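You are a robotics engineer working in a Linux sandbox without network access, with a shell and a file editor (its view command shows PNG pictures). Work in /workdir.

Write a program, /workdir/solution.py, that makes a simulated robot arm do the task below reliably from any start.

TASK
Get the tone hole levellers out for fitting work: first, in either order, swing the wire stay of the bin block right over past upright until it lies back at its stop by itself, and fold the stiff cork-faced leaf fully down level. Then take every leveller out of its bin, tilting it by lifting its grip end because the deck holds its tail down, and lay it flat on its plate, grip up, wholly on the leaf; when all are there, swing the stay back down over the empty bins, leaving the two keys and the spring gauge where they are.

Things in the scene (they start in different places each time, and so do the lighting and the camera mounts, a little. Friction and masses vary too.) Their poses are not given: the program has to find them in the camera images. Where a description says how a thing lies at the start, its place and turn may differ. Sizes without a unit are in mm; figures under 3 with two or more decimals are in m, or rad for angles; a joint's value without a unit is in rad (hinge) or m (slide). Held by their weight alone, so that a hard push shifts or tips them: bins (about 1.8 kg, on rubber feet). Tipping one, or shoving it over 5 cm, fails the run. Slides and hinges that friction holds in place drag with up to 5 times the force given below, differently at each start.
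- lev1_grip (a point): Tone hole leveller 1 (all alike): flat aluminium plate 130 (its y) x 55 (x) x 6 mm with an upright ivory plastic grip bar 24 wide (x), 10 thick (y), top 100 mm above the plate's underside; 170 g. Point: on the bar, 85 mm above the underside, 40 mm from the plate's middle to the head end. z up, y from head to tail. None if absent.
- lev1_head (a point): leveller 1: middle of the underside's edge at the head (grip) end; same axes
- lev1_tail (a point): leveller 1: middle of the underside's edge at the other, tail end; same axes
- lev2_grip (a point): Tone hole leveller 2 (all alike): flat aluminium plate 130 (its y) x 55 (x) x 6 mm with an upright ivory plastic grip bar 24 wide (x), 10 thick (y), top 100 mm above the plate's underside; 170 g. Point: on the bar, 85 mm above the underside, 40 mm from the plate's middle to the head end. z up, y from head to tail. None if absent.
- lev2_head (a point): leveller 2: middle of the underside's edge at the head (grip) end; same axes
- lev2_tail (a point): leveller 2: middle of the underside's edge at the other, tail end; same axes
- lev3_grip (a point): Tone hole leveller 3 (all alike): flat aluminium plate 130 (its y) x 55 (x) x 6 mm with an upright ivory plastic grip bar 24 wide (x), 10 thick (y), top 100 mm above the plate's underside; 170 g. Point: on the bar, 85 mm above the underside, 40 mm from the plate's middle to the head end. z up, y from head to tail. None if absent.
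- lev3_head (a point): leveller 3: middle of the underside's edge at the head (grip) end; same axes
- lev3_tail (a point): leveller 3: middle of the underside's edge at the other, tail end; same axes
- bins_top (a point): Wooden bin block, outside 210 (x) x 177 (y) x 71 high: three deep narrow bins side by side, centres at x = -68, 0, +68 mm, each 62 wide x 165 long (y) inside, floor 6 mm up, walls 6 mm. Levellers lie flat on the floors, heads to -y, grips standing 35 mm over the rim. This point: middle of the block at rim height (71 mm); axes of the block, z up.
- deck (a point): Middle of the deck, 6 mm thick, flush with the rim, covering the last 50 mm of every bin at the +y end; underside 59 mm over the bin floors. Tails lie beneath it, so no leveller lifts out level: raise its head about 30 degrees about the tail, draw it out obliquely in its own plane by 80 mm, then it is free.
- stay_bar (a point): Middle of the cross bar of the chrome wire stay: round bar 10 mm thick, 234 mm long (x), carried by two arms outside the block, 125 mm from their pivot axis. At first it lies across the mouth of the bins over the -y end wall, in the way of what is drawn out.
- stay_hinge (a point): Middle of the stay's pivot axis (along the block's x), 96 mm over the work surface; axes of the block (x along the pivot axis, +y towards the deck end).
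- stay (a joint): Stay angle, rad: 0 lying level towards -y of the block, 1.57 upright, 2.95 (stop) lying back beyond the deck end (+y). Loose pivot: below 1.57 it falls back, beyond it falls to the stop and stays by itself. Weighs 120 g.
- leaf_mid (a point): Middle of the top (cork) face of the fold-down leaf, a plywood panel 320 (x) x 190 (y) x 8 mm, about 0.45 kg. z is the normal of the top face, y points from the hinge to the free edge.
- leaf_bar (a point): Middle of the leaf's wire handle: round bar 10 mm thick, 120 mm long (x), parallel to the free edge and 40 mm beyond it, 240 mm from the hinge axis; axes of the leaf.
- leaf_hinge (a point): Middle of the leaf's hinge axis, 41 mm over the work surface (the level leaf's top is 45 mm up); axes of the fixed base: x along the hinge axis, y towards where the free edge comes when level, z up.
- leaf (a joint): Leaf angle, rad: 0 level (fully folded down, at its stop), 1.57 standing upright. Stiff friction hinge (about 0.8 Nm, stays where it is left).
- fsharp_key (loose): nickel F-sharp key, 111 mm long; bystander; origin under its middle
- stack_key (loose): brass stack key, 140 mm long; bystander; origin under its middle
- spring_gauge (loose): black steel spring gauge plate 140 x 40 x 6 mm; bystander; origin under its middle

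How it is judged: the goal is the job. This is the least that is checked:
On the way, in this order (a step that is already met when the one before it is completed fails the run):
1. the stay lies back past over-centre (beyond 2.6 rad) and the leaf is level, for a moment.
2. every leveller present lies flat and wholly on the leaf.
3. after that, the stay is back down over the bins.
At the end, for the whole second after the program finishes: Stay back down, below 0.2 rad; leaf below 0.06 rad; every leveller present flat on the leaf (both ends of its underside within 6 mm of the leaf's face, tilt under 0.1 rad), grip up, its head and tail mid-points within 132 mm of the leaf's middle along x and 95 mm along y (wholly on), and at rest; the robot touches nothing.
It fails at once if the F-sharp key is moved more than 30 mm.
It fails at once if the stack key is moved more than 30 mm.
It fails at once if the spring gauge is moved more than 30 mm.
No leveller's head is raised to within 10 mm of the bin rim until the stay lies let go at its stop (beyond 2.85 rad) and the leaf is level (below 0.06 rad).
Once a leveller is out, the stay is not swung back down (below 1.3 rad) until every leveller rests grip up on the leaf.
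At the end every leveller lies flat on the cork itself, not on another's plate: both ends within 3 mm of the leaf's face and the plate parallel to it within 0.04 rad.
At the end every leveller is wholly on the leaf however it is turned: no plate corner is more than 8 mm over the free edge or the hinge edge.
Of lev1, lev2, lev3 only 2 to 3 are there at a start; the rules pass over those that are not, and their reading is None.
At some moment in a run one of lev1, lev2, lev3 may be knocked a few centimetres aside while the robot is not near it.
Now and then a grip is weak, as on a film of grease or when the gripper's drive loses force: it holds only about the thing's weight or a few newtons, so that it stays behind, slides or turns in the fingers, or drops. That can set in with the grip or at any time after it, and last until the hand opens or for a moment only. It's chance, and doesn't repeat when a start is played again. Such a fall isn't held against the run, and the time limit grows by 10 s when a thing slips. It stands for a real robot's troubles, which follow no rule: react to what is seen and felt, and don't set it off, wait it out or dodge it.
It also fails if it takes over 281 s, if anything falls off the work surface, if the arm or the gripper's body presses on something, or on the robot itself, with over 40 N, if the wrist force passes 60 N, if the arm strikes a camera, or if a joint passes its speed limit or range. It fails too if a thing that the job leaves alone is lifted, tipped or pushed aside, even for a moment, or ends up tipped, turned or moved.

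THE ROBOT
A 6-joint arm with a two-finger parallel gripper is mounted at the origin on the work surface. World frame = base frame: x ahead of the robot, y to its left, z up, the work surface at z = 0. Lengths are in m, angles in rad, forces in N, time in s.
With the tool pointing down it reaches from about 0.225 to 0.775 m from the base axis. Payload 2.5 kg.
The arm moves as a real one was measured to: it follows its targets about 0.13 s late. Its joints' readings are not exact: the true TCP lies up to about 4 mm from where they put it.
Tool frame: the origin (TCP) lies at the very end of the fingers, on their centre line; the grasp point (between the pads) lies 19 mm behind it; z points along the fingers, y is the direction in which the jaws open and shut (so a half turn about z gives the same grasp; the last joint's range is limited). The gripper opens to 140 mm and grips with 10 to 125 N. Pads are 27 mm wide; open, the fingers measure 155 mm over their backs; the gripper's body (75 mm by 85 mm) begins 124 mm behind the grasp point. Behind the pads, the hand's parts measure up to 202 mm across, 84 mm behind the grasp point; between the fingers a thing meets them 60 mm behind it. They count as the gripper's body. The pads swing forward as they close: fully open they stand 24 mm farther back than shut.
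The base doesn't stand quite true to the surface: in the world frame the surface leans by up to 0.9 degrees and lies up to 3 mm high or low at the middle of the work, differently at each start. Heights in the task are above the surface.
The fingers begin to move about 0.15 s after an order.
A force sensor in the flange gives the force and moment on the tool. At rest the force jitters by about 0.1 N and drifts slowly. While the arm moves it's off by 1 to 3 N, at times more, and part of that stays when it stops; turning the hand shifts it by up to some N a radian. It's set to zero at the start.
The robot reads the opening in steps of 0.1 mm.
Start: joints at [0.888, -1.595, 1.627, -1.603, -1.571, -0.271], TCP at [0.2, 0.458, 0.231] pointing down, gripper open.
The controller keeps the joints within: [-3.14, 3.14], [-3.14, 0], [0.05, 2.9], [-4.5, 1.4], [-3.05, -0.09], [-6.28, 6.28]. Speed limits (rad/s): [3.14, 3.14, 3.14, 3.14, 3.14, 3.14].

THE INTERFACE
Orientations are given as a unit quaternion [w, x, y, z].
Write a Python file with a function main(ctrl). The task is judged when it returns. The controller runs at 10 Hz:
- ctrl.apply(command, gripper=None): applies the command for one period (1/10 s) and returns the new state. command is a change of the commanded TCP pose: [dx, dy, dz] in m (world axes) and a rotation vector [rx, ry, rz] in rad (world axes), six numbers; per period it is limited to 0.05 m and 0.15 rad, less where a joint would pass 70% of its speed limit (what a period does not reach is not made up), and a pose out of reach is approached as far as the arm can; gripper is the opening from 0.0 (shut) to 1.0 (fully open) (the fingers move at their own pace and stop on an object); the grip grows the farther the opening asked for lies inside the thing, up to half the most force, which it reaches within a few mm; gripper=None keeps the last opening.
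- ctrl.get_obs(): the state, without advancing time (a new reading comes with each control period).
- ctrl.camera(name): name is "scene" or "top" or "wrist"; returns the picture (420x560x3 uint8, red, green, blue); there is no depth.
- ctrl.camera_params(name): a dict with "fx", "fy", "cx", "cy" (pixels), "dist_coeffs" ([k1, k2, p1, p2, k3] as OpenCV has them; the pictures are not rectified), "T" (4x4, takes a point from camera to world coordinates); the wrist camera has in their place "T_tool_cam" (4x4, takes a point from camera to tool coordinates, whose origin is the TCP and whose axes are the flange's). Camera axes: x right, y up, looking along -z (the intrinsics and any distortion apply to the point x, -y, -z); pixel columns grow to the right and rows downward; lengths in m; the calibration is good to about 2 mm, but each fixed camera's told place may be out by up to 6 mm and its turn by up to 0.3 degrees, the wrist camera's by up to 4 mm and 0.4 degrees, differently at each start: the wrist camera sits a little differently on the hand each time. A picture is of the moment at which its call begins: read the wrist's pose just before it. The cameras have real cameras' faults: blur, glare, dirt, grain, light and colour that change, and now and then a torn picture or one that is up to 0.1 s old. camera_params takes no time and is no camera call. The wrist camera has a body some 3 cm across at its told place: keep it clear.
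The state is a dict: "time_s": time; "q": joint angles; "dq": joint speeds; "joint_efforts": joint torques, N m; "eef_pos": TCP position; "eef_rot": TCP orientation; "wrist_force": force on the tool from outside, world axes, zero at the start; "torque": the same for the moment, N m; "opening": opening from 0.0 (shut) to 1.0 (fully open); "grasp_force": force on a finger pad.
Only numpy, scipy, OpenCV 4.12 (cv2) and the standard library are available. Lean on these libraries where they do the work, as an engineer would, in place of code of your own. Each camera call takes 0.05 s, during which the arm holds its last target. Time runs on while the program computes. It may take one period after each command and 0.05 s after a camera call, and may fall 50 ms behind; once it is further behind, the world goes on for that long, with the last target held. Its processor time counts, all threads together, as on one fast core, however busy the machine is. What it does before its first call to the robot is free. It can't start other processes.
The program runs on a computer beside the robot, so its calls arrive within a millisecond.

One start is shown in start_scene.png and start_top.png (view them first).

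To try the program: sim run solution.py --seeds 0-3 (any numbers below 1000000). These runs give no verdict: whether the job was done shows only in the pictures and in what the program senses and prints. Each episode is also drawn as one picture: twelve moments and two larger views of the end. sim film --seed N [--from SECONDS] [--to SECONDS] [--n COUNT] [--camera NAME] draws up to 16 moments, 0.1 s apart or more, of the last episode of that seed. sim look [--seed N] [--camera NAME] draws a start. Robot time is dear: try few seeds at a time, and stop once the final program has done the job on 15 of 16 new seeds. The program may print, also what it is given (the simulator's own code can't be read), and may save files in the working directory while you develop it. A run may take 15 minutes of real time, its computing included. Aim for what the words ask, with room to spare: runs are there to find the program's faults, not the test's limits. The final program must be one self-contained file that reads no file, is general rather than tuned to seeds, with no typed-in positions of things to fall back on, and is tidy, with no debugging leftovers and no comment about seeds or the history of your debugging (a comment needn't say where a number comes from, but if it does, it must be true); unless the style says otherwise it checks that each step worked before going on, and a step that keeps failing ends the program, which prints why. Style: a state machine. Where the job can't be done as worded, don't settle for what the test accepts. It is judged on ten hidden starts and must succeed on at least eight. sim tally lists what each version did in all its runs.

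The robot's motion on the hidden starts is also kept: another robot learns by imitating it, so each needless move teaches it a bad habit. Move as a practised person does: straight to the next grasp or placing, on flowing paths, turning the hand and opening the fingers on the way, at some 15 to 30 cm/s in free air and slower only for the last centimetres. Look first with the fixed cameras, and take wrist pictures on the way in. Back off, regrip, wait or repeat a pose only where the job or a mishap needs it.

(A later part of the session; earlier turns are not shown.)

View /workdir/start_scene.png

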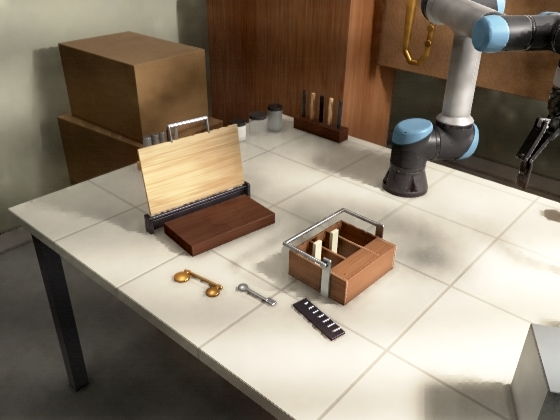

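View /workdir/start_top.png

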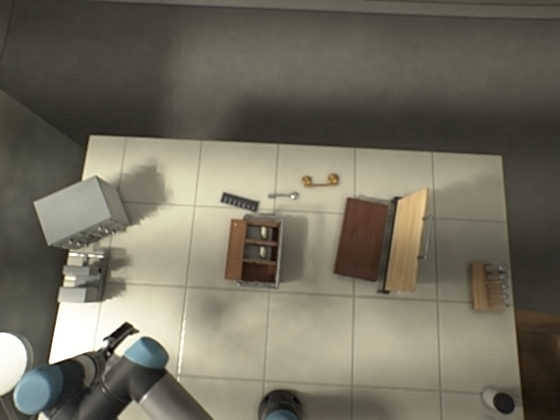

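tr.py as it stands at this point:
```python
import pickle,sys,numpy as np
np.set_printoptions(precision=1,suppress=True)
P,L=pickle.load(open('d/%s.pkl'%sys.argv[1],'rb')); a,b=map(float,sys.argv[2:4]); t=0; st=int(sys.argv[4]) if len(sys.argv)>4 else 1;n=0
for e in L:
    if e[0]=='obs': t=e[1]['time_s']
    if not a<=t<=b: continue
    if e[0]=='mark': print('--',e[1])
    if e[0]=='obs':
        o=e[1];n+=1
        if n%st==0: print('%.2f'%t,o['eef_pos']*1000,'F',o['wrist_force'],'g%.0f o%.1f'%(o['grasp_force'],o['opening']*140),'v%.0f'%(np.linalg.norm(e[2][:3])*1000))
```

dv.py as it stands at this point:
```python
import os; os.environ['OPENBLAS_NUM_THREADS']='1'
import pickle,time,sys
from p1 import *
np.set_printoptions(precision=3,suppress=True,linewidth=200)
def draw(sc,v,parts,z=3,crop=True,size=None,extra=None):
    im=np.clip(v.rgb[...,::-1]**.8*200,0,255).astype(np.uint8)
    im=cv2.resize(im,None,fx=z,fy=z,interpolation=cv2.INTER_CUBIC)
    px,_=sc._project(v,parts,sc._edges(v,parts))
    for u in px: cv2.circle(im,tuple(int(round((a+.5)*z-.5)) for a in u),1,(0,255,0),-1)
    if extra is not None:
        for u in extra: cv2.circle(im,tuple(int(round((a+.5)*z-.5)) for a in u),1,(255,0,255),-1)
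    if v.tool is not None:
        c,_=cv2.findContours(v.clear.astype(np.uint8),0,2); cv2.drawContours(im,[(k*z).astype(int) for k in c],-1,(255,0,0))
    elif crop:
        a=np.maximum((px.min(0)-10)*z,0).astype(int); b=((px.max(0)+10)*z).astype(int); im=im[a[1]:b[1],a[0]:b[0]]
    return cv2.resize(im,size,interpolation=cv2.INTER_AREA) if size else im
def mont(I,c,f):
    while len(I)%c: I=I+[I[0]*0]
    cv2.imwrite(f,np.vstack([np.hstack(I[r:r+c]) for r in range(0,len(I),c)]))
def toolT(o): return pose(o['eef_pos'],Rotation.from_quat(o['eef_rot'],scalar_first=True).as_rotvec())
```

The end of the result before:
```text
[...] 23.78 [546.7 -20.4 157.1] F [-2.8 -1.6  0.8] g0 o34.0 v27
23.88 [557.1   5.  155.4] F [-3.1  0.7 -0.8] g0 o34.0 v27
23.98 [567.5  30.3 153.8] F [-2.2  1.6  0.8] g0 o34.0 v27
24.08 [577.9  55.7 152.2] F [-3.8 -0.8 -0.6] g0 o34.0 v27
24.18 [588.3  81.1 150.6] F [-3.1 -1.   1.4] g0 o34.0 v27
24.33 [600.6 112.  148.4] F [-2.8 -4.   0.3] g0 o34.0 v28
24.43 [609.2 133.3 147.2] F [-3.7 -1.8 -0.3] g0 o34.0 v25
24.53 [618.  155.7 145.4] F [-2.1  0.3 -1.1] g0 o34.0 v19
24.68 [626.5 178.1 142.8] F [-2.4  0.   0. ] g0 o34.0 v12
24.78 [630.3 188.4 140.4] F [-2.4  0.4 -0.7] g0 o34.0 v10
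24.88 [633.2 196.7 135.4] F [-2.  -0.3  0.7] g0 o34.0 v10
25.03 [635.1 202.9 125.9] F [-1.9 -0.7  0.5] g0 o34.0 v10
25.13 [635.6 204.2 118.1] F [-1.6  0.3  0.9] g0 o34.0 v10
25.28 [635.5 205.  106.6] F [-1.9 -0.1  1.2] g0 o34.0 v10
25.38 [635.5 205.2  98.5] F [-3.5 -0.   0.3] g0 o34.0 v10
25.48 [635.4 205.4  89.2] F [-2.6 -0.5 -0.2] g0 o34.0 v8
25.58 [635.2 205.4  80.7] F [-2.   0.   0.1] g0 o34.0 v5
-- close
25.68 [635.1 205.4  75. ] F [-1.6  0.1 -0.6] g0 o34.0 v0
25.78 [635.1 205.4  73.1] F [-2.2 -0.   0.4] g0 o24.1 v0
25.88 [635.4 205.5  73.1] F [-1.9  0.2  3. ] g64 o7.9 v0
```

```bash
cd /workdir; python3 tr.py r1 34.5 40; cat > show.py <<'E'
from dv import *
P,L=pickle.load(open('d/%s.pkl'%sys.argv[1],'rb')); a,b=map(float,sys.argv[2:4]); names=sys.argv[4].split(',') if len(sys.argv)>4 else P
E=[e for e in L if e[0]=='img' and a<=e[2]['time_s']<=b and e[1] in names]
if len(E)>20: E=[E[int(k)] for k in np.linspace(0,len(E)-1,20)]
I=[]
for e in E:
    v=View(e[1],e[3],P[e[1]],toolT(e[2]) if e[1]=='wrist' else None,opening=e[2]['opening'])
    im=np.clip(v.rgb[...,::-1]**.8*200,0,255).astype(np.uint8)
    if e[1]!='wrist': im=im[90:360,110:470]
    im=cv2.resize(im,(480,360)); cv2.putText(im,'%.1f'%e[2]['time_s'],(5,20),0,.7,(0,0,255),2); I.append(im)
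mont(I,4,'a.png')
E
python3 show.py r1 14.8 40
```

View /workdir/a.png

View /workdir/pics/film_20_1.png

```text
34.73 [474.6 338.5 103.5] F [-5.7  1.4  5.6] g61 o6.6 v0
-- swing
34.83 [474.6 338.2 103.9] F [-2.8  3.2 -1.2] g61 o6.6 v5
34.93 [474.8 337.4 107.7] F [-2.6  3.9 -2.2] g61 o6.6 v11
35.03 [475.7 334.9 116.4] F [-3.3  3.7 -6.1] g61 o6.6 v18
35.13 [477.8 329.5 130.4] F [-5.2  4.5 -3.6] g61 o6.6 v20
35.23 [481.3 321.2 146.3] F [-7.   4.6 -3.8] g61 o6.5 v20
35.33 [485.8 310.1 161.6] F [-5.1  5.2 -2.9] g61 o6.5 v20
35.43 [491.  296.9 175.1] F [-4.8  7.9  0.2] g61 o6.4 v20
35.53 [496.9 282.  186.2] F [-4.4  5.7  0.6] g61 o6.4 v20
35.63 [503.4 265.8 194.7] F [-4.9  7.1  6.2] g61 o6.4 v20
35.73 [510.4 248.8 200.9] F [-9.2 10.  17.8] g62 o6.4 v20
35.83 [517.8 230.9 204.6] F [-14.9   9.6  38.5] g65 o6.4 v20
```

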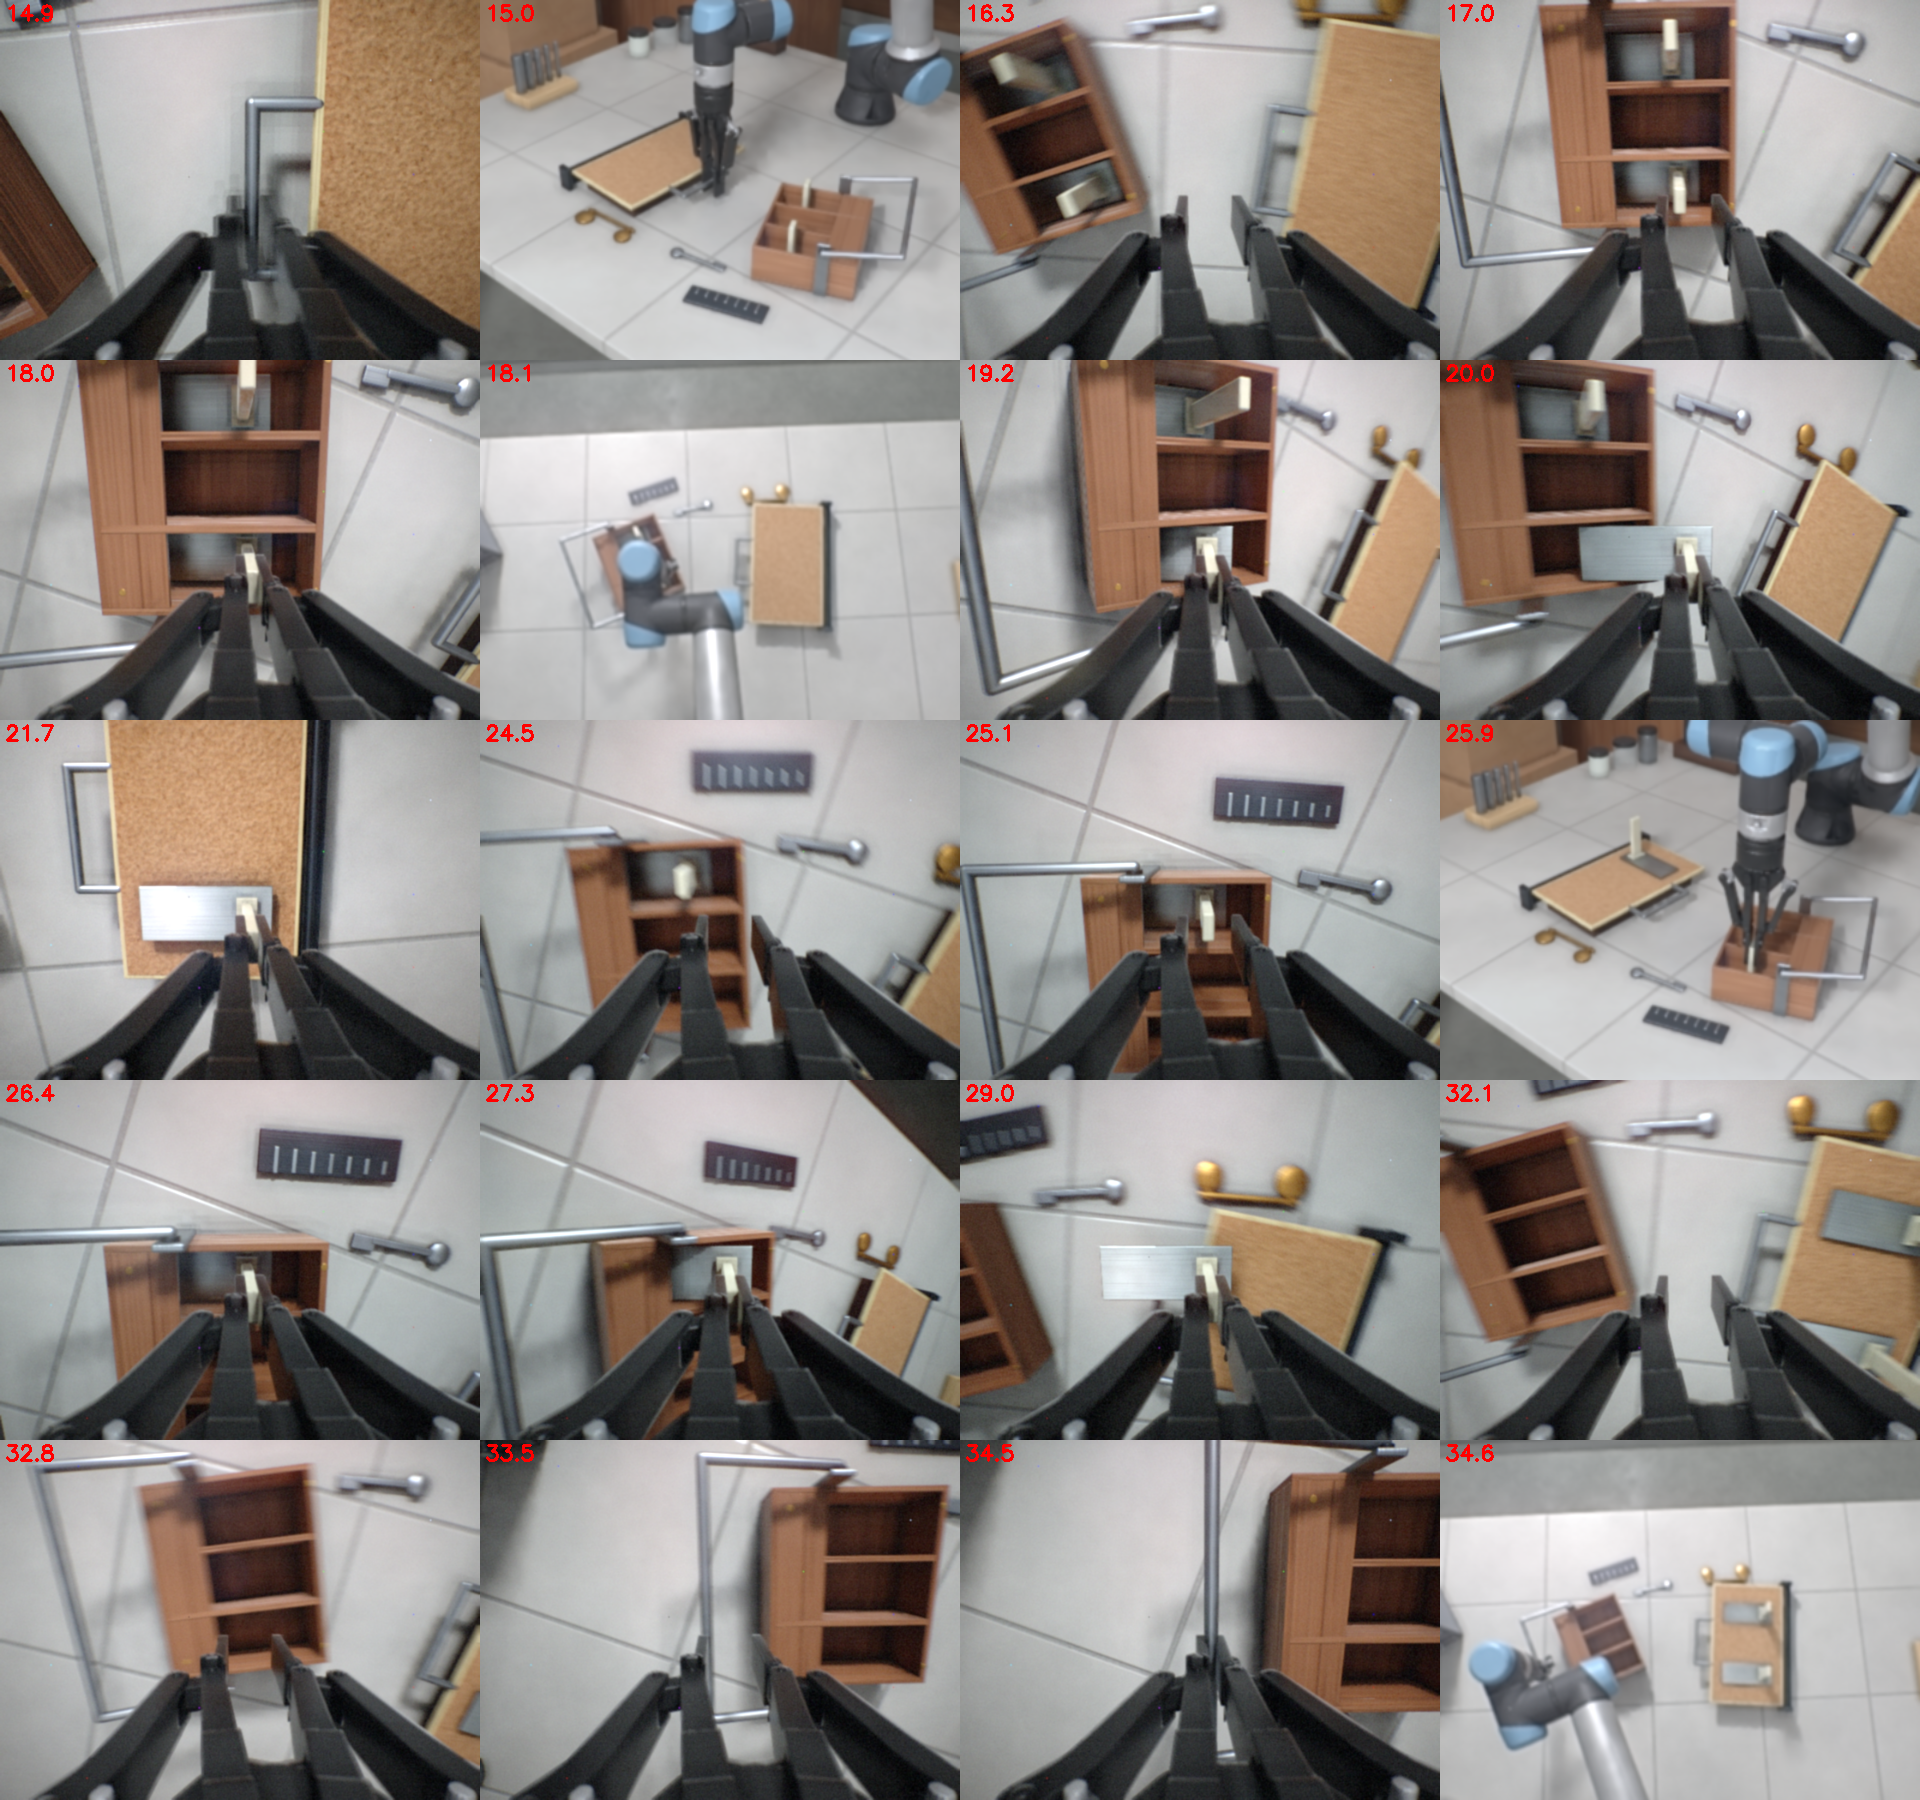

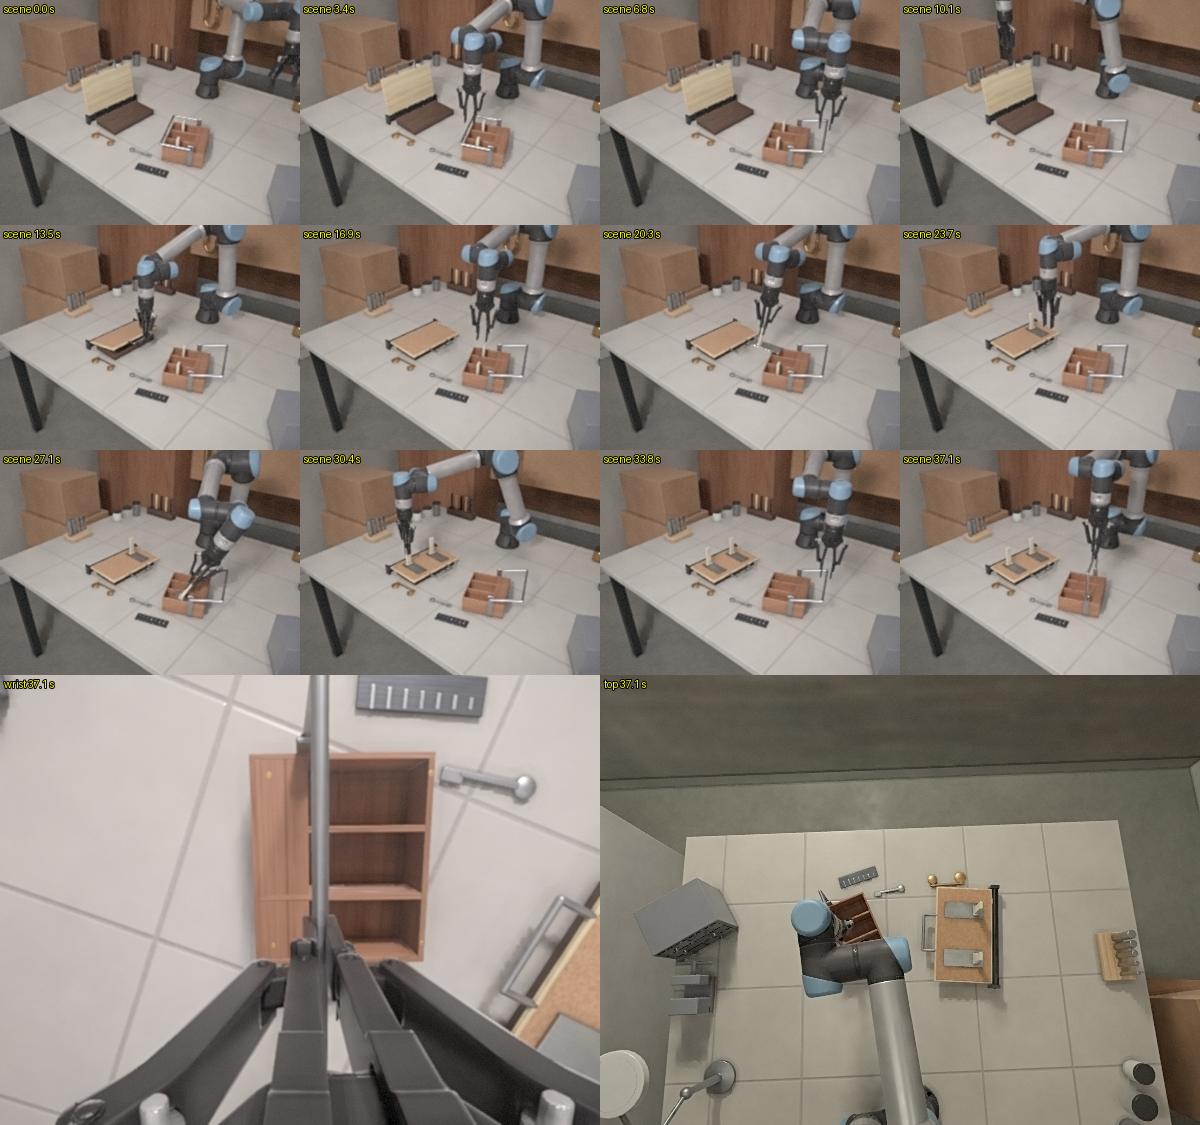

